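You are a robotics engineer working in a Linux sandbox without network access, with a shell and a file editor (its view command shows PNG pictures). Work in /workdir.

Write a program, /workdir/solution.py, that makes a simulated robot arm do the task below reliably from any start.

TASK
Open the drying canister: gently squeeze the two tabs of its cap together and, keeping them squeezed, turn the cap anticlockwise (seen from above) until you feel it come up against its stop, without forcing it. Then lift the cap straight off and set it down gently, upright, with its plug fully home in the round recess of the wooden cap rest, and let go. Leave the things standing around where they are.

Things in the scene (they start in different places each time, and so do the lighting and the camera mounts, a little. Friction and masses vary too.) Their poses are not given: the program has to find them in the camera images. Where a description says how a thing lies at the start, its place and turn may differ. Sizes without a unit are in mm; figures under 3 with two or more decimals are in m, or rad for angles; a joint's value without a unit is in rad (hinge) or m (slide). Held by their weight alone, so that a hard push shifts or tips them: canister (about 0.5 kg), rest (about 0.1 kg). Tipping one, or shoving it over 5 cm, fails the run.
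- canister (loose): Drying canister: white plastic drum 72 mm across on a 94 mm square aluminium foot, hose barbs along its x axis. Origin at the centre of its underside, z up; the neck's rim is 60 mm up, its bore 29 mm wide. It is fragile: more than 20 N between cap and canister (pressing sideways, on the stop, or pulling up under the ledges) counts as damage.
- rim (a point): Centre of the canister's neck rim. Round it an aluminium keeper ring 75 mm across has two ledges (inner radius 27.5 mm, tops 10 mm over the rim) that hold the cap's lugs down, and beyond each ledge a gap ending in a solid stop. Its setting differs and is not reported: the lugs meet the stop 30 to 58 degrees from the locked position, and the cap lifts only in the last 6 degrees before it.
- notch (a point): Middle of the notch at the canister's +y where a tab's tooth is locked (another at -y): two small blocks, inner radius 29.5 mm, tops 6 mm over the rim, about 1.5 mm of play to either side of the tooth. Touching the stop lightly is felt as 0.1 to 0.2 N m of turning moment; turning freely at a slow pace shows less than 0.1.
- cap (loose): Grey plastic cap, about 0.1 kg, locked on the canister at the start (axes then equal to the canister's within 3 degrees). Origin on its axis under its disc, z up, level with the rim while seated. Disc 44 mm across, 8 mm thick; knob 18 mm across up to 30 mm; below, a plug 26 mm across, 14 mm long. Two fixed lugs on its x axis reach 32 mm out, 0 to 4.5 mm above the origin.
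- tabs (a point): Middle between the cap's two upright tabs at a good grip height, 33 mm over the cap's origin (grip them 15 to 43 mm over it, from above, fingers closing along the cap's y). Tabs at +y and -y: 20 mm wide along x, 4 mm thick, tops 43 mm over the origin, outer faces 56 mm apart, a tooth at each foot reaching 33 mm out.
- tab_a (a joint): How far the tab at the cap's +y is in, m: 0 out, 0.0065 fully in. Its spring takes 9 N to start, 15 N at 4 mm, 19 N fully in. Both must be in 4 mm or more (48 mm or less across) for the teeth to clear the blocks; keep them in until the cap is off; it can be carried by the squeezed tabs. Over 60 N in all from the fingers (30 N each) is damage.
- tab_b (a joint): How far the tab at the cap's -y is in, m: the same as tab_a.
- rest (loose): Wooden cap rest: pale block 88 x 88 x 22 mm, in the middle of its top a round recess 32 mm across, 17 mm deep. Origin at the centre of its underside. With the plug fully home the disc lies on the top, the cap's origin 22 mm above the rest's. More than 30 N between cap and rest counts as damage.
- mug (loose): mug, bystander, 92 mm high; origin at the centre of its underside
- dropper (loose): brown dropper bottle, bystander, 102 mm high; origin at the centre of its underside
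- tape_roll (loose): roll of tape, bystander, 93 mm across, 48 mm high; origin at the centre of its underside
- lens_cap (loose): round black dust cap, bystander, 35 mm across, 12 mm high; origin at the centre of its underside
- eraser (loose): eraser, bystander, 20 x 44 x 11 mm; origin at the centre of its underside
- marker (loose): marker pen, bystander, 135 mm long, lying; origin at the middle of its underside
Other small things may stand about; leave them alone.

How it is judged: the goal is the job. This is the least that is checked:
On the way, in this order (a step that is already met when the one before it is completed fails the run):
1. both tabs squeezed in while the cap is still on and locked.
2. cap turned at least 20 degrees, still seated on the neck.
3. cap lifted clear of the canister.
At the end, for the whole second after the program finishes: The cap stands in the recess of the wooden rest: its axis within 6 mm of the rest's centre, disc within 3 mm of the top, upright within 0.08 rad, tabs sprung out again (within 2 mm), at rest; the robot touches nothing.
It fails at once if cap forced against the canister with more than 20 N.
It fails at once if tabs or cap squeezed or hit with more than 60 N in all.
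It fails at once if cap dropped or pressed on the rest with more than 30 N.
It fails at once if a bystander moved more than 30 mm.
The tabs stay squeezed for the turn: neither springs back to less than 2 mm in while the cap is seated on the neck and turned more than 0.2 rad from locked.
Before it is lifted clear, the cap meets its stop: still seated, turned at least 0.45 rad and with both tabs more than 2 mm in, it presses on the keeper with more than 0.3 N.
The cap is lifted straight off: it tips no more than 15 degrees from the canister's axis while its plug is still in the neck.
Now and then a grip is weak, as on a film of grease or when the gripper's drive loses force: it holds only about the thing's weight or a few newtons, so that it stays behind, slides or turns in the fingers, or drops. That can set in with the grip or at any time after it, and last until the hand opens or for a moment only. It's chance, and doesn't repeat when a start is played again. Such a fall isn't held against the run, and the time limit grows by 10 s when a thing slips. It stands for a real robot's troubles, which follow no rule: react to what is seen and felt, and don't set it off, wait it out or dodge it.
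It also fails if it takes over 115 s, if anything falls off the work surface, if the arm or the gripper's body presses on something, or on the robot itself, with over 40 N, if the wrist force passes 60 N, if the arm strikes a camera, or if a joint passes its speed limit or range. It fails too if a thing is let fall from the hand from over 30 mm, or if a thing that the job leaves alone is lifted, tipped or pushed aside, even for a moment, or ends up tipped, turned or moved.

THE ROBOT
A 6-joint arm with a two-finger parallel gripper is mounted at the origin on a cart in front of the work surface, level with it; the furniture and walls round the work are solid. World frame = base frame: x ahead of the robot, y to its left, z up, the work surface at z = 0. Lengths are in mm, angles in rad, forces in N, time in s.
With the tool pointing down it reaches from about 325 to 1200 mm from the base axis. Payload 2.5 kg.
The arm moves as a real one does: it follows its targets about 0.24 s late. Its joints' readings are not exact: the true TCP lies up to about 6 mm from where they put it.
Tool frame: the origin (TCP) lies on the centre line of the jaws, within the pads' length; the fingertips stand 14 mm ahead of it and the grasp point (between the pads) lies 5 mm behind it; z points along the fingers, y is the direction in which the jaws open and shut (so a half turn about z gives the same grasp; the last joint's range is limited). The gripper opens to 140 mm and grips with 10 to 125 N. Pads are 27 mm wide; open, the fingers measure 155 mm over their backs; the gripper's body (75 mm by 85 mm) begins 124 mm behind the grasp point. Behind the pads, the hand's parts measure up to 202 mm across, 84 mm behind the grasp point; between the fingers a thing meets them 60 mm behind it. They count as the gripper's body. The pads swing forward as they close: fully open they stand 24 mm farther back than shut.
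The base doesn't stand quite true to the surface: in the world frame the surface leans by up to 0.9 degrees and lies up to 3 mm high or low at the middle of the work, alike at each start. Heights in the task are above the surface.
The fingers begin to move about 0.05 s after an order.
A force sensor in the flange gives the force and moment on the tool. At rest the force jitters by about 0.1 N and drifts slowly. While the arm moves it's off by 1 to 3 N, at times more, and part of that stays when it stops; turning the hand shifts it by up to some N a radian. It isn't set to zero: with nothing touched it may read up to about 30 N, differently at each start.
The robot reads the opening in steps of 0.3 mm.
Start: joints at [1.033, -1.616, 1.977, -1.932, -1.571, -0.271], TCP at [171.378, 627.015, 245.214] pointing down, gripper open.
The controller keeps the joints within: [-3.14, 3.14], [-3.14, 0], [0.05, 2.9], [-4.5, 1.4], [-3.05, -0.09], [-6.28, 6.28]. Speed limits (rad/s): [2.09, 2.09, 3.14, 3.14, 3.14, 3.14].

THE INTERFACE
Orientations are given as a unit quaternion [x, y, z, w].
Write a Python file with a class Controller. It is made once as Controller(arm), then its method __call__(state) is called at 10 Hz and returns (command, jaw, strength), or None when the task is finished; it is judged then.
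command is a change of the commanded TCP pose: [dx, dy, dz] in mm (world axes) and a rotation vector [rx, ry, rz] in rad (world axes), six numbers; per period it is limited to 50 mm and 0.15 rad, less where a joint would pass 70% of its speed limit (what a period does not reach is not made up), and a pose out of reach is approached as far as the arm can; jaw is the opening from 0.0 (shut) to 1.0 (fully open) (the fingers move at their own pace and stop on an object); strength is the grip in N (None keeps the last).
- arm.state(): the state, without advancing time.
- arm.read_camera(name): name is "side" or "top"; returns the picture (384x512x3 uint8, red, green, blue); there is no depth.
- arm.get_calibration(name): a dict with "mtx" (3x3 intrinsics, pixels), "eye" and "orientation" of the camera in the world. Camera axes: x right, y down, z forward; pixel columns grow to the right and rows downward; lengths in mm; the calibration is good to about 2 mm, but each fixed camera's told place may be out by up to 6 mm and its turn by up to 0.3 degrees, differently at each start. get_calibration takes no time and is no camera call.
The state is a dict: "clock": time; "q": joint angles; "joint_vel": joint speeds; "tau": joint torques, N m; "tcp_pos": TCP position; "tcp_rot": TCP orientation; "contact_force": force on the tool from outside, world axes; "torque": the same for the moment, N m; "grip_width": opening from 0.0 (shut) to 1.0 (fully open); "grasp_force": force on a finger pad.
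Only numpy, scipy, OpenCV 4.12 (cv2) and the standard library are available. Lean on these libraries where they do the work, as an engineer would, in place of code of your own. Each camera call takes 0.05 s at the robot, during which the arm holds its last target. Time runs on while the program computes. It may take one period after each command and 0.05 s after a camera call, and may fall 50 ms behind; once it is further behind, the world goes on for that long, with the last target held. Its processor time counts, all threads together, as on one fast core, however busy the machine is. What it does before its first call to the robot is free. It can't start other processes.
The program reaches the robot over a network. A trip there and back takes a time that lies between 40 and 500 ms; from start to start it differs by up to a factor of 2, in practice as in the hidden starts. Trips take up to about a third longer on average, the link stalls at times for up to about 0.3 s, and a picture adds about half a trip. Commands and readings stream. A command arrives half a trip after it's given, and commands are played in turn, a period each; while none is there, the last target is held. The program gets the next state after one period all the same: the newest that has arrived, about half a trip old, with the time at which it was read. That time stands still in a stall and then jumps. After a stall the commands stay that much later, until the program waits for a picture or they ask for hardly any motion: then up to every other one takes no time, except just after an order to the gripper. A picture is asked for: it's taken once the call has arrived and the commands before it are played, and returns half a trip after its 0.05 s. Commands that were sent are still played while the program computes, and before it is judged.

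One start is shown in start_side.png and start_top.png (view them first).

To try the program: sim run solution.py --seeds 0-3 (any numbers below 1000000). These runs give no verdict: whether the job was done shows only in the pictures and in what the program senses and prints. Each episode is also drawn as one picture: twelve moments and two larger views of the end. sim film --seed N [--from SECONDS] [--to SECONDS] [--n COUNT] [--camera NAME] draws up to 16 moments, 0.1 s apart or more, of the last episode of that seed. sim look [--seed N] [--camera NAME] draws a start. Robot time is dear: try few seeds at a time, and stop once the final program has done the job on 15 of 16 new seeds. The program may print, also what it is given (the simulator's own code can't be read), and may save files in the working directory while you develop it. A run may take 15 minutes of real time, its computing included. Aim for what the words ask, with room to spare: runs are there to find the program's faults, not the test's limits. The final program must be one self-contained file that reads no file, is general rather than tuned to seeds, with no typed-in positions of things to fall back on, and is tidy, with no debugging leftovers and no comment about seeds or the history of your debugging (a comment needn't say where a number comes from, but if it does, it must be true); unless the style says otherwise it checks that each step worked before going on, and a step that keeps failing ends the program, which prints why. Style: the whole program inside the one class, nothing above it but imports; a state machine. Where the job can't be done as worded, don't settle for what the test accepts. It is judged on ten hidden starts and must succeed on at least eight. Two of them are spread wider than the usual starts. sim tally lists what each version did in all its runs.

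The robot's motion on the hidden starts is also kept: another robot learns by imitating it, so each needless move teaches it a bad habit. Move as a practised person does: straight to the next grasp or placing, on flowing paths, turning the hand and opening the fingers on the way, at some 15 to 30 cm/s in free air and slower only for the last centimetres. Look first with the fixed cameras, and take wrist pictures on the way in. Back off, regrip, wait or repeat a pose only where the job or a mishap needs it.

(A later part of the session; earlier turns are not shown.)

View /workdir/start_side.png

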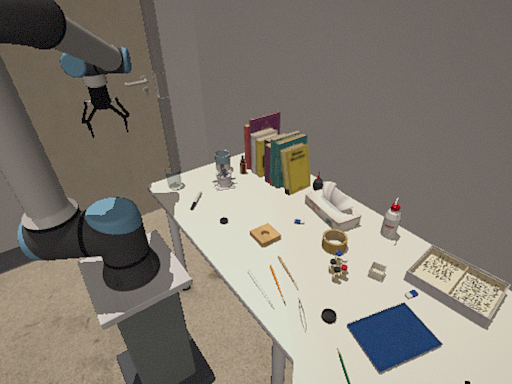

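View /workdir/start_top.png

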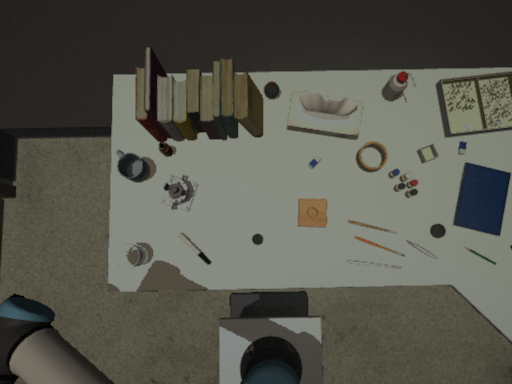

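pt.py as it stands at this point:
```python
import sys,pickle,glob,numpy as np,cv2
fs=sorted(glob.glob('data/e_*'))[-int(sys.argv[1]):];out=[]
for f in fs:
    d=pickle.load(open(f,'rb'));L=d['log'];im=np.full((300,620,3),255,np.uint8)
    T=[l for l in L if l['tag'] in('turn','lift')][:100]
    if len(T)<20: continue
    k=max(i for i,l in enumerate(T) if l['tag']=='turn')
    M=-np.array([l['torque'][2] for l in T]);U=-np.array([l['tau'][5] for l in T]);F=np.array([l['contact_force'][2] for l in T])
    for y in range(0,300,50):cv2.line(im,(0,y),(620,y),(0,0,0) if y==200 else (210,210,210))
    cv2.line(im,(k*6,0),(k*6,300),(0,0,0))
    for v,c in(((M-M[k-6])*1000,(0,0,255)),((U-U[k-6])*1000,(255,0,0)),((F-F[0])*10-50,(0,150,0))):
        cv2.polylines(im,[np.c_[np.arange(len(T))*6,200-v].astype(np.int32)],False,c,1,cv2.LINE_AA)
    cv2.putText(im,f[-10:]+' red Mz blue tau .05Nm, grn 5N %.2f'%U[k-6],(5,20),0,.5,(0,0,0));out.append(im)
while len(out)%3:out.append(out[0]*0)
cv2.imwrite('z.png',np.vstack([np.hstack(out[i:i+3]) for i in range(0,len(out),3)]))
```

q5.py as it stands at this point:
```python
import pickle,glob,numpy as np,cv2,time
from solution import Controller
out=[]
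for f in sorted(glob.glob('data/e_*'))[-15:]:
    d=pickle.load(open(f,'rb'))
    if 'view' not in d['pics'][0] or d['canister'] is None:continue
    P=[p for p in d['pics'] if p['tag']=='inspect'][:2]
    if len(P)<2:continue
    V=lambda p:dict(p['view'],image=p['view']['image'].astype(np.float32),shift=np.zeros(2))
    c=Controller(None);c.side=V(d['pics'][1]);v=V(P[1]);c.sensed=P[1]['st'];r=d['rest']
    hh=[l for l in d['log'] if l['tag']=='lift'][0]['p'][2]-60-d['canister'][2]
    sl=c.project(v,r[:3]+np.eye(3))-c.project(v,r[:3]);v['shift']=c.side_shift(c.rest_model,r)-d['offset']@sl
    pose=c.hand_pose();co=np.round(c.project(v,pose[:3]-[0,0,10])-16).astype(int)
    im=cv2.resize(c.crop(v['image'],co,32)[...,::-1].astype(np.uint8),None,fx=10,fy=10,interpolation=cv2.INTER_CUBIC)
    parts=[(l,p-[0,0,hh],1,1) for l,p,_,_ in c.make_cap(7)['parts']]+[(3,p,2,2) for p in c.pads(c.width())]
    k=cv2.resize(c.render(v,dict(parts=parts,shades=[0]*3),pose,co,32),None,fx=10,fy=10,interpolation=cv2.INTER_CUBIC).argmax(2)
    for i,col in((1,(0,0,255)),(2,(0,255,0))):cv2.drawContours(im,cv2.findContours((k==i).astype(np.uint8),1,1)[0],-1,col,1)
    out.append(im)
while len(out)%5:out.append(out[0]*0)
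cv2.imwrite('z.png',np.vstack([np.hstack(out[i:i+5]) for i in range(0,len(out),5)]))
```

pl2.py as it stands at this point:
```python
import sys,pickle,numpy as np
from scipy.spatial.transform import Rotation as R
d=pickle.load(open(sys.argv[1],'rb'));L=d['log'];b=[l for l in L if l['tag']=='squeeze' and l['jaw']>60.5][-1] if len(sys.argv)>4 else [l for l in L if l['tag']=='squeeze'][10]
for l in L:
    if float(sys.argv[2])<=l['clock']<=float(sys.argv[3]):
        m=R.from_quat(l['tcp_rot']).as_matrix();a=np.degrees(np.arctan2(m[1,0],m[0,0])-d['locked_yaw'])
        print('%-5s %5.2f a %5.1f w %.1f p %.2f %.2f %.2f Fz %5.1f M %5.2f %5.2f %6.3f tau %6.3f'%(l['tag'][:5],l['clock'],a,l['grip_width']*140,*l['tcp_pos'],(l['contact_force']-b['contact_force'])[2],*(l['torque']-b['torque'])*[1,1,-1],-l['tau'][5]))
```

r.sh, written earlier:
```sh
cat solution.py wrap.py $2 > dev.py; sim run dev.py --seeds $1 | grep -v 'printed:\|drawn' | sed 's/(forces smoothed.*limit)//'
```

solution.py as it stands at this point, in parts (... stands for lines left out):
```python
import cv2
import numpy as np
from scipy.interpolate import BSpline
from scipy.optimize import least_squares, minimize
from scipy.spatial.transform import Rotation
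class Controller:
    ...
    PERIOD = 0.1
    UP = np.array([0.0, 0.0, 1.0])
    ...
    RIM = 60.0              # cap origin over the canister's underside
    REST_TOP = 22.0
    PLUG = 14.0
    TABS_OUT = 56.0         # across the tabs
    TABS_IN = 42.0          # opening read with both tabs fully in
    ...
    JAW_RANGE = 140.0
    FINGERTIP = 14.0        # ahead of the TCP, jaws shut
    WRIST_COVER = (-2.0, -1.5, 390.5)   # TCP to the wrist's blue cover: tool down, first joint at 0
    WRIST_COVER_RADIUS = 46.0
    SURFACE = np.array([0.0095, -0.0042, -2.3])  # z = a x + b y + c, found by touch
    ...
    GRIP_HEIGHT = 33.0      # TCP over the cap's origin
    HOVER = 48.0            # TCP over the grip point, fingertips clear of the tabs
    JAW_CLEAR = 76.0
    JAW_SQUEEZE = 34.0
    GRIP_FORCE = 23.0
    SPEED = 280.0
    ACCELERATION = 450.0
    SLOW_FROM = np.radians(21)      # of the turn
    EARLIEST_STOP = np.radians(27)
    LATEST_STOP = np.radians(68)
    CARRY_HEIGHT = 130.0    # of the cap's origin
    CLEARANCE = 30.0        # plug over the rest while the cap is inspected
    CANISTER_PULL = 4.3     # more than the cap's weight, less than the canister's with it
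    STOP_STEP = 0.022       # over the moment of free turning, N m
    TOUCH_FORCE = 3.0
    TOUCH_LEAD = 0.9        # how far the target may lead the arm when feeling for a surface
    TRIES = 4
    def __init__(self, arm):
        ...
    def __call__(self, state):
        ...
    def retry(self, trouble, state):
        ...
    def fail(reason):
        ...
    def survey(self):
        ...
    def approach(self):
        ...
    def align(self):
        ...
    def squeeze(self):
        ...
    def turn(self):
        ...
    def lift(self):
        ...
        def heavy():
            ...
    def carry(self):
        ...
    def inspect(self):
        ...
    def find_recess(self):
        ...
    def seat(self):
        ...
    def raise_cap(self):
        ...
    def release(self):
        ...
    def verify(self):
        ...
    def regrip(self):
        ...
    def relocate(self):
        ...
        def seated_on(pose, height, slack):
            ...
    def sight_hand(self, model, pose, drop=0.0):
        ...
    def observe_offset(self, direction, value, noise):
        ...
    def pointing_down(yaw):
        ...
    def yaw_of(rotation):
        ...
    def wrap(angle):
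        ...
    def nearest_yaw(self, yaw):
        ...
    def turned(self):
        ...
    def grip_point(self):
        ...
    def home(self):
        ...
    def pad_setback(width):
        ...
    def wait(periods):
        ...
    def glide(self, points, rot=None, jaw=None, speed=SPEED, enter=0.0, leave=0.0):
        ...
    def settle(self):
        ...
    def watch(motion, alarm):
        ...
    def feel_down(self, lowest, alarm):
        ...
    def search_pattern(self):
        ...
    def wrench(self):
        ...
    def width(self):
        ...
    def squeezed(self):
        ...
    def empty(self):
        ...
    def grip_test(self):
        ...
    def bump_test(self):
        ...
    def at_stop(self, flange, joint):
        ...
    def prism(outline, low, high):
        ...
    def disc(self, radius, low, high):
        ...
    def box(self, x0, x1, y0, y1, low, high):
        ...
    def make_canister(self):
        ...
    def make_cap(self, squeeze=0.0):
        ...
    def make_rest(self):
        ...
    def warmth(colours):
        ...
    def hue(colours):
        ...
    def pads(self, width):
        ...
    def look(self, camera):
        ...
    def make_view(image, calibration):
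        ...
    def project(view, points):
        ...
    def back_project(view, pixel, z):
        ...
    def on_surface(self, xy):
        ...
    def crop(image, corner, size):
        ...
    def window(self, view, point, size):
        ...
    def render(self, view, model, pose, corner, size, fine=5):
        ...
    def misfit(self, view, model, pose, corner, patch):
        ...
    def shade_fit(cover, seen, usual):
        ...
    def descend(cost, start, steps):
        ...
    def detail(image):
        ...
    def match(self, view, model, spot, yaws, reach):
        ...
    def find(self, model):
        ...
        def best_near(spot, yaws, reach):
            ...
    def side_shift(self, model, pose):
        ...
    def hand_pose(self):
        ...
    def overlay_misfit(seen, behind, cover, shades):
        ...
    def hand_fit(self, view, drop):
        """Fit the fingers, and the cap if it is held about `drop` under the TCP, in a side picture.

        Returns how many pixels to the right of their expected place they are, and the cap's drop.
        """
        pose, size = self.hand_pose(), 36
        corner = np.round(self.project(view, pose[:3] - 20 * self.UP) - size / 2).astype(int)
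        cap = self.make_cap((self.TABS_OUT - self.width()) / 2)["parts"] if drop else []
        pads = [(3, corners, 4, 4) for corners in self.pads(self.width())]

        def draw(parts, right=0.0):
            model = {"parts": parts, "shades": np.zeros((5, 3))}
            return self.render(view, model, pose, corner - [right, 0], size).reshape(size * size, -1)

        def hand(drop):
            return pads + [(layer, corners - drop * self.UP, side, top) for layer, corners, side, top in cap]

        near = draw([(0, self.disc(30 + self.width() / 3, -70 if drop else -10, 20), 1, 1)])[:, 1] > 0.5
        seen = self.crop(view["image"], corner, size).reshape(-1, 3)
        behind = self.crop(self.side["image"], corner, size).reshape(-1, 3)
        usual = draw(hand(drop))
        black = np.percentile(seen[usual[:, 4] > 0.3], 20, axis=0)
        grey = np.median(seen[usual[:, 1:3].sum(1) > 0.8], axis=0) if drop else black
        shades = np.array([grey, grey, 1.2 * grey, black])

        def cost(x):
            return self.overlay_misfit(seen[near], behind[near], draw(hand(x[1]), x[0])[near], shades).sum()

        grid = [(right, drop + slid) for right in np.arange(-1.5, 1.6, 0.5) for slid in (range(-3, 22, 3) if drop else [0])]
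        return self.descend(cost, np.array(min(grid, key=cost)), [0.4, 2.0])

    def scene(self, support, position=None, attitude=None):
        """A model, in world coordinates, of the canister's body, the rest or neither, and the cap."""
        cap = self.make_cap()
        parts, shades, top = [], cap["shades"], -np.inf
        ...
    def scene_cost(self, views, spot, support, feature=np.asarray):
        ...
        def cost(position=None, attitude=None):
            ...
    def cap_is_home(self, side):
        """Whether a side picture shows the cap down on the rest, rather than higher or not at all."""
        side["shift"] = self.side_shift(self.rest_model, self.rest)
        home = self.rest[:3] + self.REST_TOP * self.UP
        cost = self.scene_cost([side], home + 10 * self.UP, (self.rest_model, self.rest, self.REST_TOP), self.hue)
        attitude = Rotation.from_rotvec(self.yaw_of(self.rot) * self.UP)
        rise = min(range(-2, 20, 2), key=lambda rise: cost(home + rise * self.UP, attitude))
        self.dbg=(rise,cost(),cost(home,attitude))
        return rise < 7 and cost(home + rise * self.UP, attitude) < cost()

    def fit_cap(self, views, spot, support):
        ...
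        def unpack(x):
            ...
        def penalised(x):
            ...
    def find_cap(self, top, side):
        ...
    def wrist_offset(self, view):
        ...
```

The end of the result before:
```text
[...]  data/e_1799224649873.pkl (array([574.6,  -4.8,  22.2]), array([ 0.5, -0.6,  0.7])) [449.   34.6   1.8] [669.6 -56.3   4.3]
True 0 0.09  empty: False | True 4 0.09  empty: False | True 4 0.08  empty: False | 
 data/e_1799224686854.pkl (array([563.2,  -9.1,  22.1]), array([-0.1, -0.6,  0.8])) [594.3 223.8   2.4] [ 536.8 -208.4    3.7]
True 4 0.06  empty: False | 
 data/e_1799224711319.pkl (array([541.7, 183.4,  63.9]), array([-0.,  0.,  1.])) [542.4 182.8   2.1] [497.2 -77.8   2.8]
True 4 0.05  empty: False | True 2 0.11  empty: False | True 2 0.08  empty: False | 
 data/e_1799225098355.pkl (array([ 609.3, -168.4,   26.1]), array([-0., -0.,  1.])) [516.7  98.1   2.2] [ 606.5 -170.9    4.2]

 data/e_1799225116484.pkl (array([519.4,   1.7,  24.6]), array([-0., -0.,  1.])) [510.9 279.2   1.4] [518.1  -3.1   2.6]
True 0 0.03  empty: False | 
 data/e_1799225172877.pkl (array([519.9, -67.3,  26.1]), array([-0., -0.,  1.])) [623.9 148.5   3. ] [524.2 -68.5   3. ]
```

```bash
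cd /workdir; sed -i '/self.dbg/d; s/return rise < 7 and/return rise < 10 and/; s/range(-2, 20, 2)/range(0, 24, 2)/' solution.py; sed -n 1,440p solution.py
```

```text
import cv2
import numpy as np
from scipy.interpolate import BSpline
from scipy.optimize import least_squares, minimize
from scipy.spatial.transform import Rotation


class Controller:
    """Opens the drying canister and stands its cap in the wooden rest.

    A state machine: each state is a generator that yields once per control
    period and returns the name of the next state. Units: mm, rad, N, s.
    A pose is [x, y, z, yaw].
    """

    PERIOD = 0.1
    UP = np.array([0.0, 0.0, 1.0])

    # The things.
    RIM = 60.0              # cap origin over the canister's underside
    REST_TOP = 22.0
    PLUG = 14.0
    TABS_OUT = 56.0         # across the tabs
    TABS_IN = 42.0          # opening read with both tabs fully in

    # The robot and its cell.
    JAW_RANGE = 140.0
    FINGERTIP = 14.0        # ahead of the TCP, jaws shut
    WRIST_COVER = (-2.0, -1.5, 390.5)   # TCP to the wrist's blue cover: tool down, first joint at 0
    WRIST_COVER_RADIUS = 46.0
    SURFACE = np.array([0.0095, -0.0042, -2.3])  # z = a x + b y + c, found by touch

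    # How the job is done.
    GRIP_HEIGHT = 33.0      # TCP over the cap's origin
    HOVER = 48.0            # TCP over the grip point, fingertips clear of the tabs
    JAW_CLEAR = 76.0
    JAW_SQUEEZE = 34.0
    GRIP_FORCE = 23.0
    SPEED = 280.0
    ACCELERATION = 450.0
    SLOW_FROM = np.radians(21)      # of the turn
    EARLIEST_STOP = np.radians(27)
    LATEST_STOP = np.radians(68)
    CARRY_HEIGHT = 130.0    # of the cap's origin
    CLEARANCE = 30.0        # plug over the rest while the cap is inspected
    CANISTER_PULL = 4.3     # more than the cap's weight, less than the canister's with it
    STOP_STEP = 0.022       # over the moment of free turning, N m
    TOUCH_FORCE = 3.0
    TOUCH_LEAD = 0.9        # how far the target may lead the arm when feeling for a surface
    TRIES = 4

    def __init__(self, arm):
        self.arm = arm
        self.states = {
            "survey": self.survey, "approach": self.approach, "align": self.align,
            "squeeze": self.squeeze, "turn": self.turn, "lift": self.lift,
            "carry": self.carry, "inspect": self.inspect, "find_recess": self.find_recess,
            "seat": self.seat, "release": self.release, "verify": self.verify,
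            "regrip": self.regrip, "raise_cap": self.raise_cap, "relocate": self.relocate,
        }
        self.phase = "survey"
        self.step = self.survey()
        self.tries = {}
        self.sensed = None
        self.pos = self.rot = None          # commanded TCP pose
        self.jaw = self.JAW_RANGE
        self.offset = np.zeros(3)           # from places seen by the top camera to arm coordinates
        self.doubt = np.diag([1.7, 1.5, 0.0]) ** 2      # its covariance once the wrist is seen
        self.wrist = np.zeros(3)            # the offset last measured at the wrist
        self.on_canister = self.untouched = True
        self.canister_model = self.make_canister()
        self.rest_model = self.make_rest()

    def __call__(self, state):
        self.sensed = state
        if self.pos is None:
            self.pos = np.array(state["tcp_pos"], float)
            self.rot = Rotation.from_quat(state["tcp_rot"])
            self.park_pos, self.park_rot = self.pos.copy(), self.rot
        self.sent_pos, self.sent_rot = self.pos.copy(), self.rot
        while True:
            try:
                next(self.step)
                break
            except StopIteration as end:
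                self.phase = end.value
                if self.phase not in self.states:
                    return None
                self.step = self.states[self.phase]()
        turn = (self.rot * self.sent_rot.inv()).as_rotvec()
        return np.r_[self.pos - self.sent_pos, turn], self.jaw / self.JAW_RANGE, self.GRIP_FORCE

    def retry(self, trouble, state):
        """Go to `state` to mend a trouble, or give up if it keeps coming back."""
        self.tries[trouble] = self.tries.get(trouble, 0) + 1
        if self.tries[trouble] >= self.TRIES:
            return self.fail(f"{trouble}, {self.TRIES} times")
        print(f"{self.phase}: {trouble}; going to {state}")
        return state

    @staticmethod
    def fail(reason):
        print("Giving up:", reason)
        return "failed"

    # ------------------------------------------------------------------ states

    def survey(self):
        """Find the canister and the rest before the arm is in the way."""
        self.top, self.side = self.look("top"), self.look("side")
        self.canister = self.find(self.canister_model)
        self.rest = self.find(self.rest_model)
        if self.canister is None or self.rest is None:
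            yield
            return self.retry("canister or rest not found", "survey")
        self.cap_pos = self.canister[:3] + self.RIM * self.UP
        self.cap_yaw = self.locked_yaw = self.nearest_yaw(self.canister[3])
        self.grasp = self.pointing_down(self.cap_yaw)
        return "approach"

    def approach(self):
        """One sweep to just over the tabs, turning the hand and setting the jaws."""
        hover = self.grip_point() - self.grasp.apply([0, 0, self.HOVER])
        over = np.r_[hover[:2], max(self.pos[2], hover[2])]
        yield from self.glide([over, hover], self.grasp, self.JAW_CLEAR)
        if self.untouched:
            return "align"
        yield from self.settle()
        return "squeeze"

    def align(self):
        """See the hand in both cameras, which cancels their errors and the arm's."""
        if (yield from self.sight_hand(self.canister_model, self.canister)) is None:
            return self.retry("hand not seen", "align")
        return "squeeze"

    def squeeze(self):
        """Come down round the tabs and press them in, rising as the pads swing forward."""
        grip, aimed = self.grip_point(), self.offset.copy()
        along, across, down = self.rot.as_matrix().T
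        way_in = grip + 0.6 * down * (down @ (self.pos - grip))
        if (yield from self.watch(self.glide([way_in, grip], jaw=self.TABS_OUT + 12), self.bump_test())):
            return self.retry("the fingers landed on something", "relocate")
        for self.jaw in np.linspace(self.jaw, self.TABS_OUT + 5, 6)[1:]:
            yield
        self.free = self.wrench()
        touched, before = not self.untouched, self.width()
        self.untouched = False
        for _ in range(25):
            self.jaw = self.jaw - 1.7 if self.jaw > self.TABS_IN else self.JAW_SQUEEZE
            ahead = np.clip(self.jaw - 3, self.TABS_IN, self.TABS_OUT)      # the arm lags the jaws
            self.pos = grip - 1.3 * (self.pad_setback(self.TABS_OUT) - self.pad_setback(ahead)) * down
            yield
            push = np.cross(self.UP, (self.wrench() - self.free)[3:]) @ across
            if not touched and (abs(push) > 0.06 or self.width() < self.TABS_OUT):
                touched = True                  # the first pad to touch tells how far off centre the cap is
                aside = np.sign(push) * max(0.0, ((self.width() + before) / 2 - self.TABS_OUT) / 2)
                self.observe_offset(across, across @ aimed + aside, 0.7)
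            before = self.width()
            if self.squeezed() and self.jaw == self.JAW_SQUEEZE:
                self.cap_in_hand = np.array([along @ (self.offset - aimed), 0, 0])
                return "turn" if self.on_canister else "lift"
        return self.retry("the tabs did not go in", "relocate" if self.empty() else "regrip")

    def turn(self):
        """Turn anticlockwise, bearing down lightly, until the moment steps up at the stop."""
        slow = self.turned() > self.SLOW_FROM
        if self.turned() > self.EARLIEST_STOP:      # resumed after a mishap, perhaps right at the stop
            self.cap_yaw -= np.radians(8)
            yield from self.glide([self.pos], self.pointing_down(self.cap_yaw))
        readings, clock = [], None
        while self.turned() < self.LATEST_STOP:
            slow = slow or self.turned() > self.SLOW_FROM
            self.cap_yaw += np.radians(6 if slow else 16) * self.PERIOD
            self.rot = self.pointing_down(self.cap_yaw)
            yield
            if not self.squeezed():
                return self.retry("the grip gave way", "regrip")
            if self.sensed["clock"] == clock:
                continue
            clock = self.sensed["clock"]
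            load = self.wrench() - self.free
            self.pos[2] += 0.012 * (load[2] - np.clip(load[2], 2.0, 4.0))
            readings.append((-load[5], -self.sensed["tau"][5]))
            if self.turned() > self.EARLIEST_STOP and self.at_stop(*np.transpose(readings)):
                return "lift"
        print("turn: no clear stop was felt within its range; trying whether the cap lifts")
        return "lift"

    def lift(self):
        """Ease off the stop and draw the cap straight up, minding that the canister stays."""
        seated = self.pos.copy()
        self.hold_height = -(seated - self.cap_pos - self.offset) @ self.rot.apply(self.UP)
        if self.on_canister:
            self.cap_yaw -= np.radians(1.3)
            self.rot = self.pointing_down(self.cap_yaw)
            yield from self.wait(3)
        loads = [0.0, 0.0]

        def heavy():
            loads.append((self.wrench() - self.free)[2])
            return max(loads[-3:]) < -self.CANISTER_PULL

        if (yield from self.watch(self.glide([seated + 10 * self.UP], speed=11, leave=11), heavy)):
            yield from self.glide([seated + 0.3 * self.UP], speed=15)
            yield from self.wait(5)
            return self.retry("the canister came up with the cap", "turn" if self.on_canister else "relocate")
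        yield from self.glide([seated + 26 * self.UP], speed=60, enter=11, leave=60)
        return "carry"

    def carry(self):
        """Over the table's clutter to just above the recess."""
        hover = self.home() + (self.PLUG + self.CLEARANCE) * self.UP
        high = self.hold_height + self.CARRY_HEIGHT
        if np.linalg.norm((hover - self.pos)[:2]) < 60:
            high = max(hover[2], self.pos[2])
        route = [np.r_[self.pos[:2], high], np.r_[hover[:2], high], hover]
        level = self.pointing_down(self.yaw_of(self.rot))
        if (yield from self.watch(self.glide(route, level, enter=60), self.empty)):
            return self.retry("the cap slipped out", "relocate")
        return "inspect"

    def inspect(self):
        """See the hand beside the rest, and whether the cap has slid down between the pads."""
        drop = yield from self.sight_hand(self.rest_model, self.rest, self.hold_height)
        if self.empty():
            return self.retry("the cap slipped out", "relocate")
        if drop is None:
            return self.retry("hand not seen", "inspect")
        slid = drop - self.hold_height
        self.margin = 1.5 if self.on_canister and self.squeezed() else 3.5
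        if slid > 4.5 or (slid < -4.5 and not self.on_canister):
            print(f"inspect: the cap hangs {slid:.0f} mm lower in the fingers than expected")
            self.hold_height, self.margin = drop, 5.0
        return "find_recess"

    def find_recess(self):
        """Bring the plug down past the level of the rest's top, trying beside if it lands there."""
        rim, grip_changed = self.home() + self.PLUG * self.UP, self.grip_test()
        for aside in self.search_pattern():
            over = rim + aside + self.margin * self.UP
            way_in = np.r_[over[:2], (self.pos[2] + over[2]) / 2]
            bumped = self.bump_test()
            if (yield from self.watch(self.glide([way_in, over], speed=60), lambda: grip_changed() or bumped())):
                return self.retry("the cap moved in the fingers", "raise_cap")
            touch = yield from self.feel_down(rim[2] - self.margin - 0.8, grip_changed)
            if grip_changed():
                return self.retry("the cap moved in the fingers", "raise_cap")
            if not touch:
                self.home_z = rim[2] - self.PLUG
                return "seat"
            if self.sensed["tcp_pos"][2] > over[2] + 1.5:
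                return self.retry("the cap touched down too early", "raise_cap")
            print("find_recess: the plug met the top of the rest; trying beside")
            self.pos[2] = self.sensed["tcp_pos"][2] + 2.5
            yield from self.wait(6)
        return self.fail("the recess was not found")

    def seat(self):
        """Slide the plug in until the disc is felt to touch the rest."""
        grip_changed, bumped = self.grip_test(), self.bump_test()
        almost = np.r_[self.pos[:2], self.home_z + self.margin]
        if not (yield from self.watch(self.glide([almost], speed=25), lambda: grip_changed() or bumped())):
            yield from self.feel_down(self.home_z - self.margin - 3, grip_changed)
        self.pos[2] = max(self.pos[2], self.sensed["tcp_pos"][2] - self.TOUCH_LEAD)
        return "release"

    def raise_cap(self):
        """Take the cap back up to where it can be inspected."""
        self.pos[2] = self.sensed["tcp_pos"][2] + 2
        yield
        yield from self.glide([self.home() + (self.PLUG + self.CLEARANCE) * self.UP], speed=80)
        return "inspect"

    def release(self):
        """Let the tabs out, which also draws the pads back, and rise clear."""
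        for self.jaw in (48.0, 54.0, 62.0, self.JAW_CLEAR):
            yield
        yield from self.glide([self.pos + 60 * self.UP])
        return "verify"

    def verify(self):
        """Check in the side camera that the cap stands in the recess."""
        yield from self.settle()
        if self.cap_is_home(self.look("side")):
            return "done"
        return self.retry("the cap is not seen in the recess", "relocate")

    def regrip(self):
        """Let go of the cap where it stands, to take a fresh grip."""
        self.rot = self.grasp
        if self.on_canister:
            self.cap_yaw += self.wrap(self.hand_pose()[3] - self.cap_yaw)
            self.rot = self.grasp = self.pointing_down(self.cap_yaw)
        self.jaw = self.JAW_CLEAR
        yield from self.wait(6)
        return "squeeze"

    def relocate(self):
        """Find where the cap has come to lie, with the arm and its shadow as they were in the survey."""
        self.jaw = self.JAW_CLEAR
        yield from self.glide([self.pos + 30 * self.UP], leave=120)
        route = [np.r_[self.pos[:2], self.park_pos[2]], self.park_pos]
        yield from self.glide(route, self.park_rot, enter=120)
        yield from self.settle()
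        found = self.find_cap(self.look("top"), self.look("side"))
        if found is None:
            return self.fail("the cap cannot be found")
        position, attitude = found
        tilt, yaw = np.arccos(attitude.apply(self.UP)[2]), self.yaw_of(attitude)
        if tilt > np.radians(55):
            return self.fail("the cap lies on its side, where its tabs cannot be taken from above")
        upright = tilt < np.radians(15)

        def seated_on(pose, height, slack):
            miss = position - pose[:3] - height * self.UP
            return upright and np.linalg.norm(miss[:2]) < slack and miss[2] < 5

        if seated_on(self.rest, self.REST_TOP, 7):
            return "done"
        self.on_canister = self.on_canister and seated_on(self.canister, self.RIM, 10)
        if not self.on_canister:            # a seated cap can only be as it was left
            self.cap_pos = position
            self.cap_yaw = self.nearest_yaw(yaw)
        self.grasp = self.pointing_down(self.cap_yaw)
        if not upright:
            self.grasp = attitude * self.pointing_down(np.pi * np.round((self.cap_yaw - yaw) / np.pi))
        return "approach"

    # ------------------------------------------------------- camera to arm offset

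    def sight_hand(self, model, pose, drop=0.0):
        """Bring the offset up to date beside a thing.

        Returns how far under the TCP a held cap is seen, or None if the hand is not seen.
        """
        yield from self.settle()
        top, side = self.look("top"), self.look("side")
        self.sensed = self.arm.state()
        wrist = self.wrist_offset(top)
        if wrist is None:
            yield
            return None
        self.offset = self.offset + wrist - self.wrist
        self.wrist = wrist
        self.doubt = self.doubt + 0.8 ** 2 * np.diag([1, 1, 0])
        slopes = self.project(side, pose[:3] + np.eye(3)) - self.project(side, pose[:3])
        side["shift"] = self.side_shift(model, pose) - self.offset @ slopes
        right, drop = self.hand_fit(side, drop)
        self.observe_offset(slopes[:, 0], self.offset @ slopes[:, 0] - right, 0.25)
        return drop

    def observe_offset(self, direction, value, noise):
        """Kalman update by a reading of `direction @ offset`; wild readings are left out."""
        miss = value - direction @ self.offset
        variance = direction @ self.doubt @ direction + noise ** 2
        if miss ** 2 < 11 * variance:
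            gain = self.doubt @ direction / variance
            self.offset = self.offset + gain * miss
            self.doubt = self.doubt - np.outer(gain, gain) * variance

    # ------------------------------------------------------------------ motion

    @staticmethod
    def pointing_down(yaw):
        return Rotation.from_euler("xz", [np.pi, yaw])

    @staticmethod
    def yaw_of(rotation):
        x_axis = rotation.apply([1, 0, 0])
        return np.arctan2(x_axis[1], x_axis[0])

    @staticmethod
    def wrap(angle):
        return (angle + np.pi) % (2 * np.pi) - np.pi

    def nearest_yaw(self, yaw):
        """Of the two hand yaws that give the same grasp, the one that turns the wrist less."""
        now = self.yaw_of(self.rot)
        sweep = np.arctan2(self.cap_pos[1], self.cap_pos[0]) - np.arctan2(self.pos[1], self.pos[0])
        return yaw + np.pi * np.round((now + sweep - yaw) / np.pi)

    def turned(self):
        return self.cap_yaw - self.locked_yaw

    def grip_point(self):
        return self.cap_pos + self.offset - self.grasp.apply([0, 0, self.GRIP_HEIGHT])

    def home(self):
        """Where the TCP is when the held cap is home in the rest."""
        return (self.rest[:3] + self.offset - self.rot.apply(self.cap_in_hand) * [1, 1, 0]
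                + (self.REST_TOP + self.hold_height) * self.UP)

    @staticmethod
    def pad_setback(width):
        """How far the pads stand behind their shut position: they swing on 100 mm links."""
        return 99.9 - np.sqrt(100.0 ** 2 - (width / 2 - 5) ** 2)

    @staticmethod
    def wait(periods):
        for _ in range(periods):
            yield

    def glide(self, points, rot=None, jaw=None, speed=SPEED, enter=0.0, leave=0.0):
        """Move to the last point on a curve that rounds off the points before it."""
        control = np.vstack([self.pos, *points])
        degree = min(2, len(points))
        knots = np.r_[[0] * degree, np.linspace(0, 1, len(control) - degree + 1), [1] * degree]
        curve = BSpline(knots, control, degree)(np.linspace(0, 1, 200))
        steps = np.linalg.norm(np.diff(curve, axis=0), axis=1)
        along = np.r_[0, np.cumsum(steps)]
        pace = np.minimum(speed, np.sqrt(np.minimum(
            enter ** 2 + 2 * self.ACCELERATION * along,
            leave ** 2 + 2 * self.ACCELERATION * (along[-1] - along))))
        times = np.r_[0, np.cumsum(2 * steps / (pace[1:] + pace[:-1] + 1e-9) + 1e-9)]
        start_rot, start_jaw = self.rot, self.jaw
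        turn = np.zeros(3) if rot is None else (rot * start_rot.inv()).as_rotvec()
        periods = int(np.ceil(max(times[-1] / self.PERIOD, 1.5 * np.linalg.norm(turn) / 0.13)))
        for part in np.linspace(0, 1, periods + 1)[1:]:
            ease = part * part * (3 - 2 * part)
            self.pos = np.array([np.interp(part * times[-1], times, axis) for axis in curve.T])
            self.rot = Rotation.from_rotvec(turn * ease) * start_rot
            if jaw is not None:
                self.jaw = start_jaw + (jaw - start_jaw) * ease
            yield

    def settle(self):
        """Let the arm catch up with its target."""
        for _ in range(20):
            if np.linalg.norm(self.sensed["tcp_pos"] - self.pos) < 6:
                return
            yield

    @staticmethod
    def watch(motion, alarm):
        """Run a motion, but break it off and return True as soon as `alarm()` holds."""
        for _ in motion:
            yield
            if alarm():
                return True
```

```bash
cd /workdir; python3 - <<'E'
s=open('solution.py').read()
def rep(a,b):
    global s
    assert s.count(a)==1,(a,s.count(a)); s=s.replace(a,b)
rep('''    A pose is [x, y, z, yaw].
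''','''    A pose is [x, y, z, yaw].

        survey > approach > align > squeeze > turn > lift > carry > inspect
               > find_recess > seat > release > verify > done

    After a mishap, regrip, raise_cap or relocate lead back into that line.
''')
rep("# z = a x + b y + c, found by touch","# the work surface's lean: z = a x + b y + c")
rep("    JAW_SQUEEZE = 34.0\n","    JAW_NEAR = 68.0\n    JAW_SQUEEZE = 34.0\n")
rep("jaw=self.TABS_OUT + 12)","jaw=self.JAW_NEAR)")
rep('''        for self.jaw in np.linspace(self.jaw, self.TABS_OUT + 5, 6)[1:]:
            yield
''','''        yield from self.move_jaws(self.TABS_OUT + 5, 5)
''')
rep('''        for self.jaw in (48.0, 54.0, 62.0, self.JAW_CLEAR):
            yield
        yield from self.glide([self.pos + 60 * self.UP])
''','''        self.jaw = self.width()
        yield from self.move_jaws(self.JAW_NEAR, 4)
        yield from self.glide([self.pos + 60 * self.UP])
''')
rep('''    def glide(self''','''    def move_jaws(self, width, periods):
        for opening in np.linspace(self.jaw, width, periods + 1)[1:]:
            self.jaw = opening
            yield

    def glide(self''')
rep('''        self.rot = self.grasp
        if self.on_canister:
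            self.cap_yaw += self.wrap(self.hand_pose()[3] - self.cap_yaw)
            self.rot = self.grasp = self.pointing_down(self.cap_yaw)
        self.jaw = self.JAW_CLEAR
        yield from self.wait(6)
''','''        if self.on_canister:
            self.cap_yaw += self.wrap(self.hand_pose()[3] - self.cap_yaw)
            self.grasp = self.pointing_down(self.cap_yaw)
        self.jaw = self.JAW_CLEAR
        yield from self.glide([self.pos], self.grasp)
        yield from self.wait(4)
''')
rep("self.sent_pos, self.sent_rot = self.pos.copy(), self.rot","last_pos, last_rot = self.pos.copy(), self.rot");rep("self.sent_rot.inv()","last_rot.inv()");rep("self.sent_pos, turn","last_pos, turn")
rep('''        self.on_canister = self.untouched = True
''','''        self.park_pos = self.park_rot = None    # the pose of the survey
        self.top = self.side = None         # the survey's views
        self.canister = self.rest = None    # their poses, as seen
        self.cap_pos = self.cap_yaw = self.locked_yaw = None
        self.grasp = None                   # the hand's orientation for taking the cap
        self.on_canister = True             # the cap is, or was taken from, its seat on the neck
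        self.untouched = True               # the cap has not been gripped yet
        self.free = None                    # the wrench read just before gripping
        self.cap_in_hand = None             # the cap's axis from the TCP, tool axes
        self.hold_height = None             # TCP over the held cap's origin
        self.margin = None                  # how far out that height may be
''')
rep('''                self.home_z = rim[2] - self.PLUG
''','')
rep('''        almost = np.r_[self.pos[:2], self.home_z + self.margin]
''','''        home_z = self.home()[2]
        almost = np.r_[self.pos[:2], home_z + self.margin]
''');rep("self.feel_down(self.home_z -","self.feel_down(home_z -")
rep("- self.pos) < 6:","- self.pos) < 3.5:")
rep('''        if self.cap_is_home(self.look("side")):
            return "done"
''','''        if self.cap_is_home(self.look("side")):
            return self.finish()
''')
rep('''self.REST_TOP, 7):
            return "done"''','''self.REST_TOP, 7):
            return self.finish()''')
rep('''    @staticmethod
    def fail(''','''    @staticmethod
    def finish():
        print("The cap stands in its rest.")
        return "done"

    @staticmethod
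    def fail(''')
rep('''        near = draw([(0, self.disc(30 + self.width() / 3, -70 if drop else -10, 20), 1, 1)])[:, 1] > 0.5
''','''        region = self.disc(30 + self.width() / 3, -70 if drop else -10, 20)
        near = draw([(0, region, 1, 1)])[:, 1] > 0.5
''')
rep('''        grid = [(right, drop + slid) for right in np.arange(-1.5, 1.6, 0.5) for slid in (range(-3, 22, 3) if drop else [0])]
''','''        slides = range(-3, 22, 3) if drop else [0]
        grid = [(right, drop + slid) for right in np.arange(-1.5, 1.6, 0.5) for slid in slides]
''')
rep('''        def hand(drop):
            return pads + [(layer, corners - drop * self.UP''','''        def hand(depth):
            return pads + [(layer, corners - depth * self.UP''')
rep("        rest = seen","        rest = seen") if 0 else None
open('solution.py','w').write(s)
E
sh r.sh 100-111; python3 pt.py 12
```

View /workdir/z.png

```text
seed 100: ran (26.87 s, 1.39 s of it while the program computed)
  peaks : {'wrist_N': 8.65, 'joint_speed': 0.28}
    The cap stands in its rest.
    data/e_1799225377992.pkl approach 0.0 | align 4.4 | ([4.2 3.3] miss 0.4) | squeeze 4.9 | ([5.9 5.9] miss -3.5) | turn 8.1 | lift 13.8 | carry 15.5 | inspect 16.9 | (slid -0.3) | ([4.4 5. ] miss 0.3) | find_recess 17.3 | seat 21.4 | release 23.6 | verify 24.8 | done 25.2
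      can [490. 152.] yaw -31 turned 46.9 Fz -0.1..6.3 M med -0.021 min -0.076 | touch dz -0.23 Fplace 10.1 lat 0.02
      width 40.9..41.3 g 22.3..23.3 sink -0.31
seed 101: ran (37.39 s, 1.4 s of it while the program computed)
  peaks : {'wrist_N': 5.78, 'joint_speed': 0.25}
    inspect: the cap hangs 20 mm lower in the fingers than expected
    The cap stands in its rest.
    data/e_1799225386183.pkl approach 0.0 | align 4.7 | ([ 5.6 -3.3] miss 0.7) | squeeze 5.2 | ([ 5.8 -2.9] miss -0.5) | turn 8.5 | lift 13.8 | carry 15.4 | inspect 17.4 | (slid 19.9) | ([ 1.1 -4.4] miss -0.7) | find_recess 18.0 | seat 25.7 | release 33.9 | verify 35.1 | done 35.6
      can [615. 213.] yaw 2 turned 44.5 Fz -0.3..5.9 M med -0.456 min -0.563 | touch dz -8.11 Fplace 1.7 lat 0.07
      width 40.9..41.3 g 22.4..23.0 sink -0.14
seed 102: ran (30.87 s, 1.52 s of it while the program computed)
  peaks : {'wrist_N': 8.73, 'joint_speed': 0.28}
    The cap stands in its rest.
    data/e_1799225384513.pkl approach 0.0 | align 4.5 | ([-2.3 -7.3] miss 1.5) | squeeze 5.0 | ([-1.8 -6.4] miss -1.2) | turn 8.5 | lift 15.2 | carry 16.9 | inspect 18.8 | (slid 0.3) | ([-4.4 -6.7] miss -0.2) | find_recess 19.4 | seat 24.3 | release 27.1 | verify 28.3 | done 28.9
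      can [457. 233.] yaw -15 turned 52.9 Fz -1.7..5.0 M med -0.053 min -0.116 | touch dz -0.64 Fplace 9.5 lat 0.02
      width 40.9..41.3 g 22.4..22.9 sink -0.10
seed 103: ran (28.84 s, 1.31 s of it while the program computed)
  peaks : {'wrist_N': 8.68, 'joint_speed': 0.32}
    The cap stands in its rest.
    data/e_1799225377951.pkl approach 0.0 | align 5.0 | ([  2.2 -12.4] miss 0.1) | squeeze 5.5 | ([  1.6 -14.9] miss 2.9) | turn 9.1 | lift 14.0 | carry 15.8 | inspect 16.9 | (slid 2.1) | ([  1.  -16.5] miss -0.4) | find_recess 17.4 | seat 22.7 | release 25.2 | verify 26.4 | done 26.9
      can [462.  17.] yaw 20 turned 42.1 Fz -0.3..4.8 M med -0.029 min -0.091 | touch dz -0.07 Fplace 9.9 lat 0.09
      width 40.9..41.3 g 22.3..23.2 sink -0.12
seed 104: ran (29.3 s, 1.77 s of it while the program computed)
  peaks : {'wrist_N': 10.44, 'joint_speed': 0.3}
    The cap stands in its rest.
    data/e_1799225425976.pkl approach 0.0 | align 4.8 | ([12.5 -2.1] miss 1.3) | squeeze 5.2 | ([11.5 -3.6] miss 2.1) | turn 8.3 | lift 14.6 | carry 16.3 | inspect 18.6 | (slid 4.4) | ([ 4.6 -8.6] miss 0.8) | find_recess 19.0 | seat 23.3 | release 26.0 | verify 27.2 | done 27.6
      can [598. 258.] yaw -27 turned 50.5 Fz -0.8..5.0 M med -0.099 min -0.182 | touch dz -1.07 Fplace 10.5 lat 0.12
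      width 40.9..41.3 g 22.5..23.2 sink -0.05
seed 105: ran (27.52 s, 1.68 s of it while the program computed)
  peaks : {'wrist_N': 9.18, 'joint_speed': 0.27}
    The cap stands in its rest.
    data/e_1799225426234.pkl approach 0.0 | align 5.0 | ([-1.6 -9.8] miss -0.6) | squeeze 5.5 | ([ -2.  -10.8] miss 1.2) | turn 8.7 | lift 12.8 | carry 14.5 | inspect 16.5 | (slid 0.8) | ([ -3.6 -13.2] miss 1.0) | find_recess 17.1 | seat 21.6 | release 24.2 | verify 25.4 | done 25.8
      can [606. 187.] yaw -2 turned 37.3 Fz -1.0..4.8 M med -0.078 min -0.160 | touch dz -0.80 Fplace 10.8 lat 0.06
      width 40.9..40.9 g 22.5..23.3 sink -0.02
seed 106: ran (30.41 s, 1.48 s of it while the program computed)
  peaks : {'wrist_N': 6.75, 'joint_speed': 0.25}
    The cap stands in its rest.
    data/e_1799225438579.pkl approach 0.0 | align 4.9 | ([5.1 2.7] miss -4.4) | squeeze 5.6 | ([5.  2.4] miss 0.4) | turn 8.9 | lift 16.9 | carry 18.6 | inspect 20.2 | (slid 2.6) | ([ 4.2 -0.8] miss 3.4) | find_recess 20.7 | seat 24.7 | release 27.0 | verify 28.2 | done 28.7
      can [612.  98.] yaw -5 turned 60.7 Fz -0.6..6.1 M med -0.055 min -0.137 | touch dz -0.51 Fplace 8.0 lat 0.10
      width 40.9..41.3 g 22.3..22.9 sink -0.25
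seed 107: ran (27.22 s, 1.65 s of it while the program computed)
  peaks : {'wrist_N': 8.42, 'joint_speed': 0.27}
    The cap stands in its rest.
    data/e_1799225434426.pkl approach 0.0 | align 4.9 | ([2.8 0.4] miss -0.0) | squeeze 5.5 | ([3.4 2.4] miss -2.3) | turn 8.9 | lift 11.9 | carry 13.6 | inspect 15.8 | (slid 0.2) | ([1.1 0.2] miss 0.4) | find_recess 16.3 | seat 20.9 | release 23.7 | verify 24.9 | done 25.4
      can [483. 170.] yaw 12 turned 30.7 Fz -0.5..10.0 M med 0.040 min -0.054 | touch dz -0.89 Fplace 8.0 lat 0.07
      width 40.9..41.3 g 22.4..23.3 sink -0.03
seed 108: ran (28.98 s, 1.48 s of it while the program computed)
  peaks : {'wrist_N': 10.14, 'joint_speed': 0.3}
    The cap stands in its rest.
    data/e_1799225474926.pkl approach 0.0 | align 4.9 | ([0.7 0.2] miss -0.9) | squeeze 5.4 | ([2.1 2.9] miss -3.5) | turn 8.9 | lift 13.8 | carry 15.5 | inspect 17.4 | (slid -2.2) | ([-0.4  1.6] miss 0.8) | find_recess 17.9 | seat 22.7 | release 25.4 | verify 26.6 | done 27.1
      can [506.  97.] yaw -12 turned 42.7 Fz -0.7..5.2 M med 0.008 min -0.038 | touch dz -0.58 Fplace 11.4 lat 0.03
      width 40.9..41.3 g 22.3..23.1 sink -0.19
seed 109: ran (34.03 s, 1.48 s of it while the program computed)
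  peaks : {'wrist_N': 10.95, 'joint_speed': 0.31}
    lift: the canister came up with the cap; going to turn
    The cap stands in its rest.
    data/e_1799225474776.pkl approach 0.0 | align 4.4 | ([7.4 6.3] miss -1.0) | squeeze 4.9 | ([7.5 6.6] miss -0.4) | turn 8.4 | lift 11.4 | turn 13.7 | lift 18.2 | carry 19.9 | inspect 22.1 | (slid 3.8) | ([2.1 2.4] miss -0.7) | find_recess 22.5 | seat 27.4 | release 30.4 | verify 31.6 | done 32.1
      can [451. 296.] yaw -13 turned 47.2 Fz -1.4..4.9 M med -0.056 min -0.140 | touch dz -1.04 Fplace 11.7 lat 0.12
      width 40.9..41.3 g 22.4..25.3 sink -0.21
seed 110: ran (26.61 s, 1.53 s of it while the program computed)
  peaks : {'wrist_N': 7.76, 'joint_speed': 0.26}
    The cap stands in its rest.
    data/e_1799225474225.pkl approach 0.0 | align 5.0 | ([12.5 -4.2] miss 1.4) | squeeze 5.5 | ([13.7 -1.8] miss -3.0) | turn 8.9 | lift 12.3 | carry 14.0 | inspect 15.6 | (slid -2.7) | ([11.8 -3.9] miss -0.3) | find_recess 16.1 | seat 20.7 | release 23.1 | verify 24.3 | done 24.8
      can [578. 100.] yaw -3 turned 33.1 Fz -0.8..10.7 M med 0.087 min -0.017 | touch dz -0.34 Fplace 8.2 lat 0.06
      width 40.9..41.3 g 22.4..23.1 sink -0.04
seed 111: ran (25.15 s, 1.67 s of it while the program computed)
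  peaks : {'wrist_N': 9.07, 'joint_speed': 0.35}
    The cap stands in its rest.
    data/e_1799225481357.pkl approach 0.0 | align 5.1 | ([0.1 1.5] miss -2.5) | squeeze 5.6 | ([-0.3  0.5] miss 1.2) | turn 8.9 | lift 12.1 | carry 13.8 | inspect 15.2 | (slid 2.8) | ([-0.  -0.3] miss -0.8) | find_recess 15.6 | seat 19.7 | release 21.8 | verify 23.0 | done 23.4
      can [424.  -9.] yaw 7 turned 31.9 Fz 0.0..5.2 M med -0.038 min -0.100 | touch dz -0.07 Fplace 9.4 lat 0.03
      width 40.9..40.9 g 22.4..23.3 sink -0.08
12 run
```

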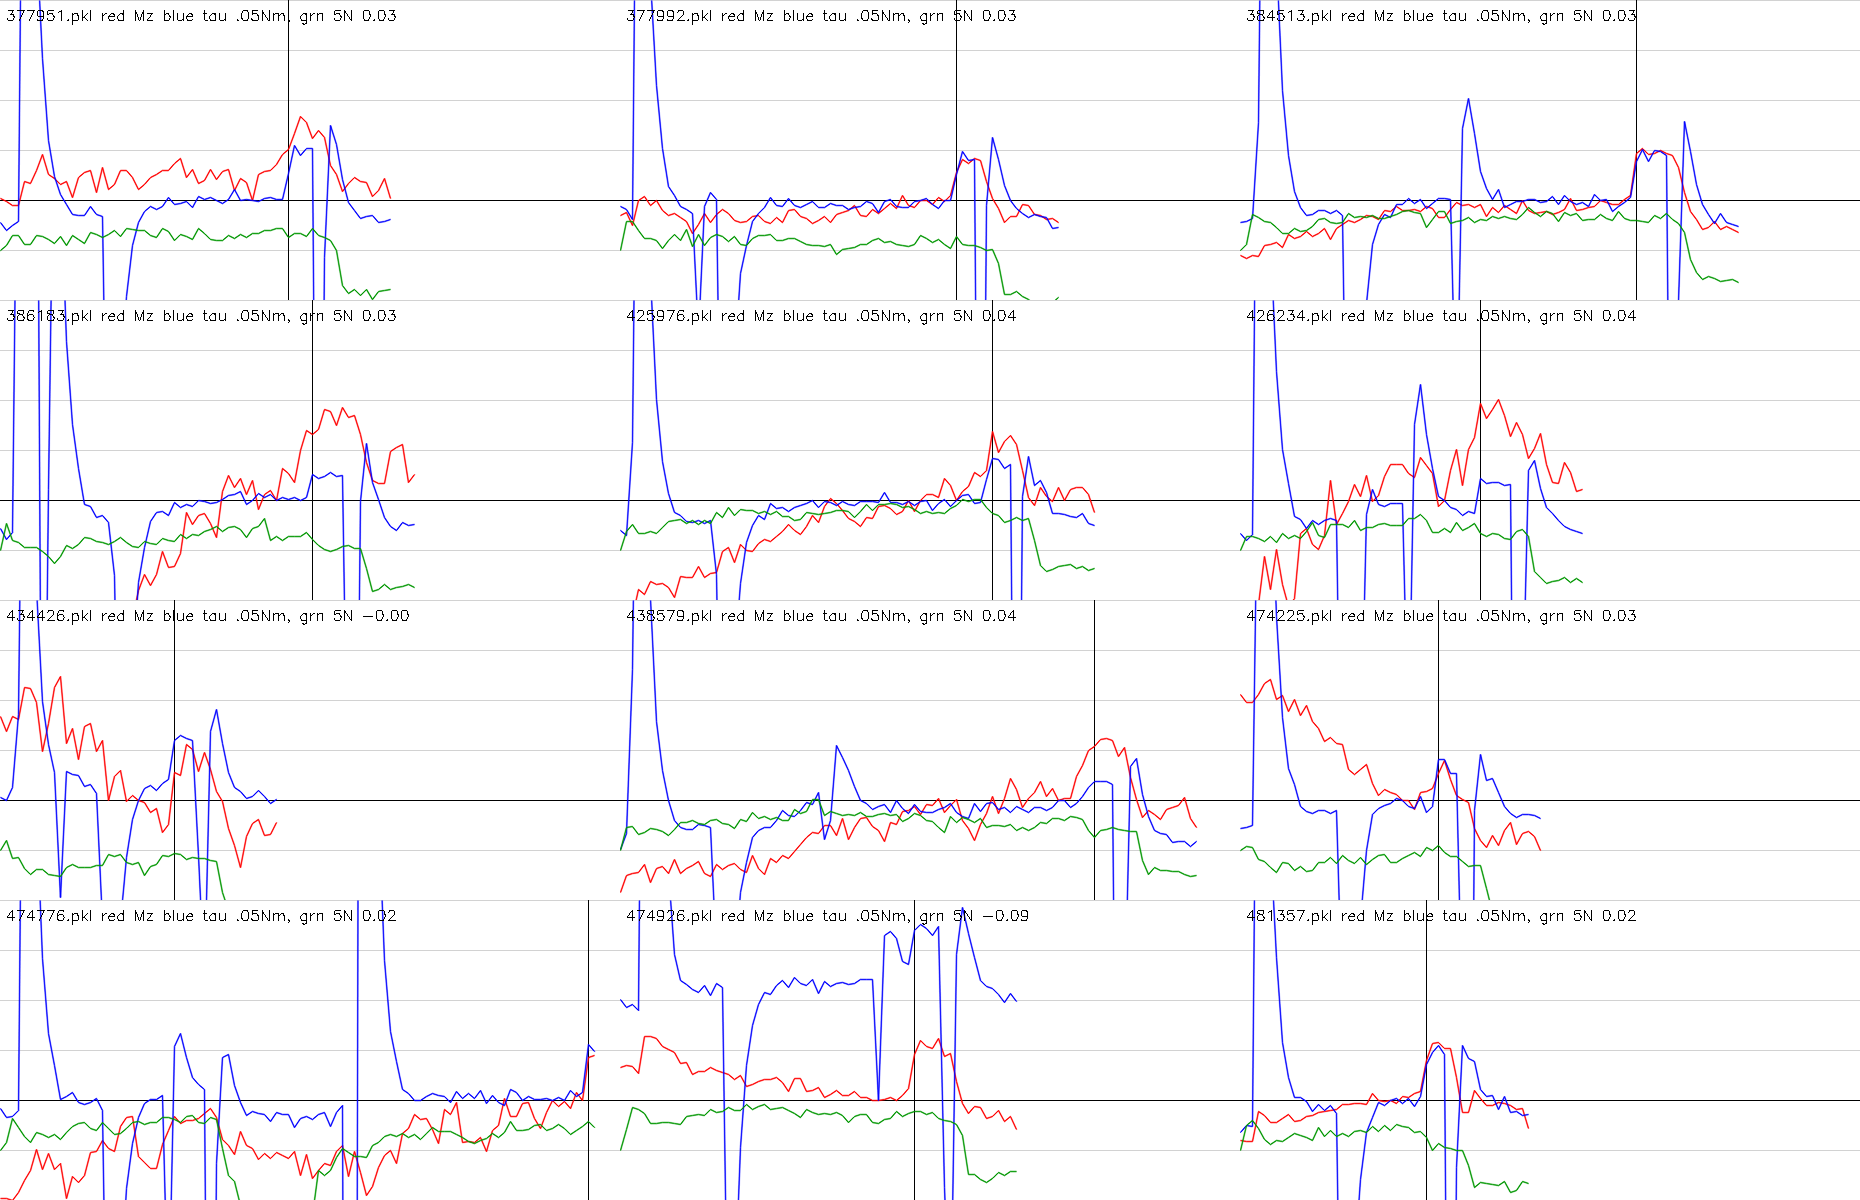

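```bash
cd /workdir; sed -i "s/\[-15:\]/[-12:]/" q5.py; python3 q5.py; python3 pl2.py data/e_1799225474776.pkl 10.2 11.6
```

View /workdir/z.png

```text
turn  10.26 a  21.6 w 41.3 p 458.63 302.84 95.75 Fz   2.8 M -0.27  0.23  0.026 tau -0.308
turn  10.36 a  22.5 w 41.3 p 458.64 302.84 95.75 Fz   3.0 M -0.26  0.21  0.051 tau -0.174
turn  10.46 a  23.3 w 41.3 p 458.63 302.84 95.74 Fz   3.5 M -0.25  0.20  0.060 tau -0.072
turn  10.56 a  24.0 w 41.3 p 458.64 302.85 95.76 Fz   4.0 M -0.25  0.21  0.061 tau -0.027
turn  10.65 a  24.6 w 41.3 p 458.64 302.84 95.76 Fz   4.1 M -0.25  0.21  0.021 tau -0.001
turn  10.73 a  25.1 w 41.3 p 458.64 302.85 95.76 Fz   3.9 M -0.26  0.22  0.015 tau  0.013
turn  10.79 a  25.4 w 41.3 p 458.63 302.84 95.76 Fz   4.0 M -0.25  0.22  0.009 tau  0.017
turn  10.79 a  25.4 w 41.3 p 458.63 302.84 95.76 Fz   4.0 M -0.25  0.22  0.009 tau  0.017
turn  11.06 a  27.0 w 41.3 p 458.64 302.83 95.76 Fz   4.5 M -0.25  0.20  0.033 tau  0.021
turn  11.15 a  27.6 w 41.3 p 458.65 302.84 95.77 Fz   4.5 M -0.27  0.20  0.047 tau -0.214
turn  11.26 a  28.1 w 41.3 p 458.63 302.85 95.76 Fz   4.3 M -0.28  0.20  0.061 tau  0.070
lift  11.36 a  28.5 w 41.3 p 458.65 302.84 95.77 Fz   4.1 M -0.27  0.19  0.054 tau  0.083
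lift  11.45 a  29.0 w 41.3 p 458.65 302.84 95.77 Fz   4.7 M -0.26  0.19  0.057 tau  0.058
lift  11.55 a  29.6 w 41.3 p 458.65 302.84 95.77 Fz   4.7 M -0.27  0.19  0.057 tau  0.038
```

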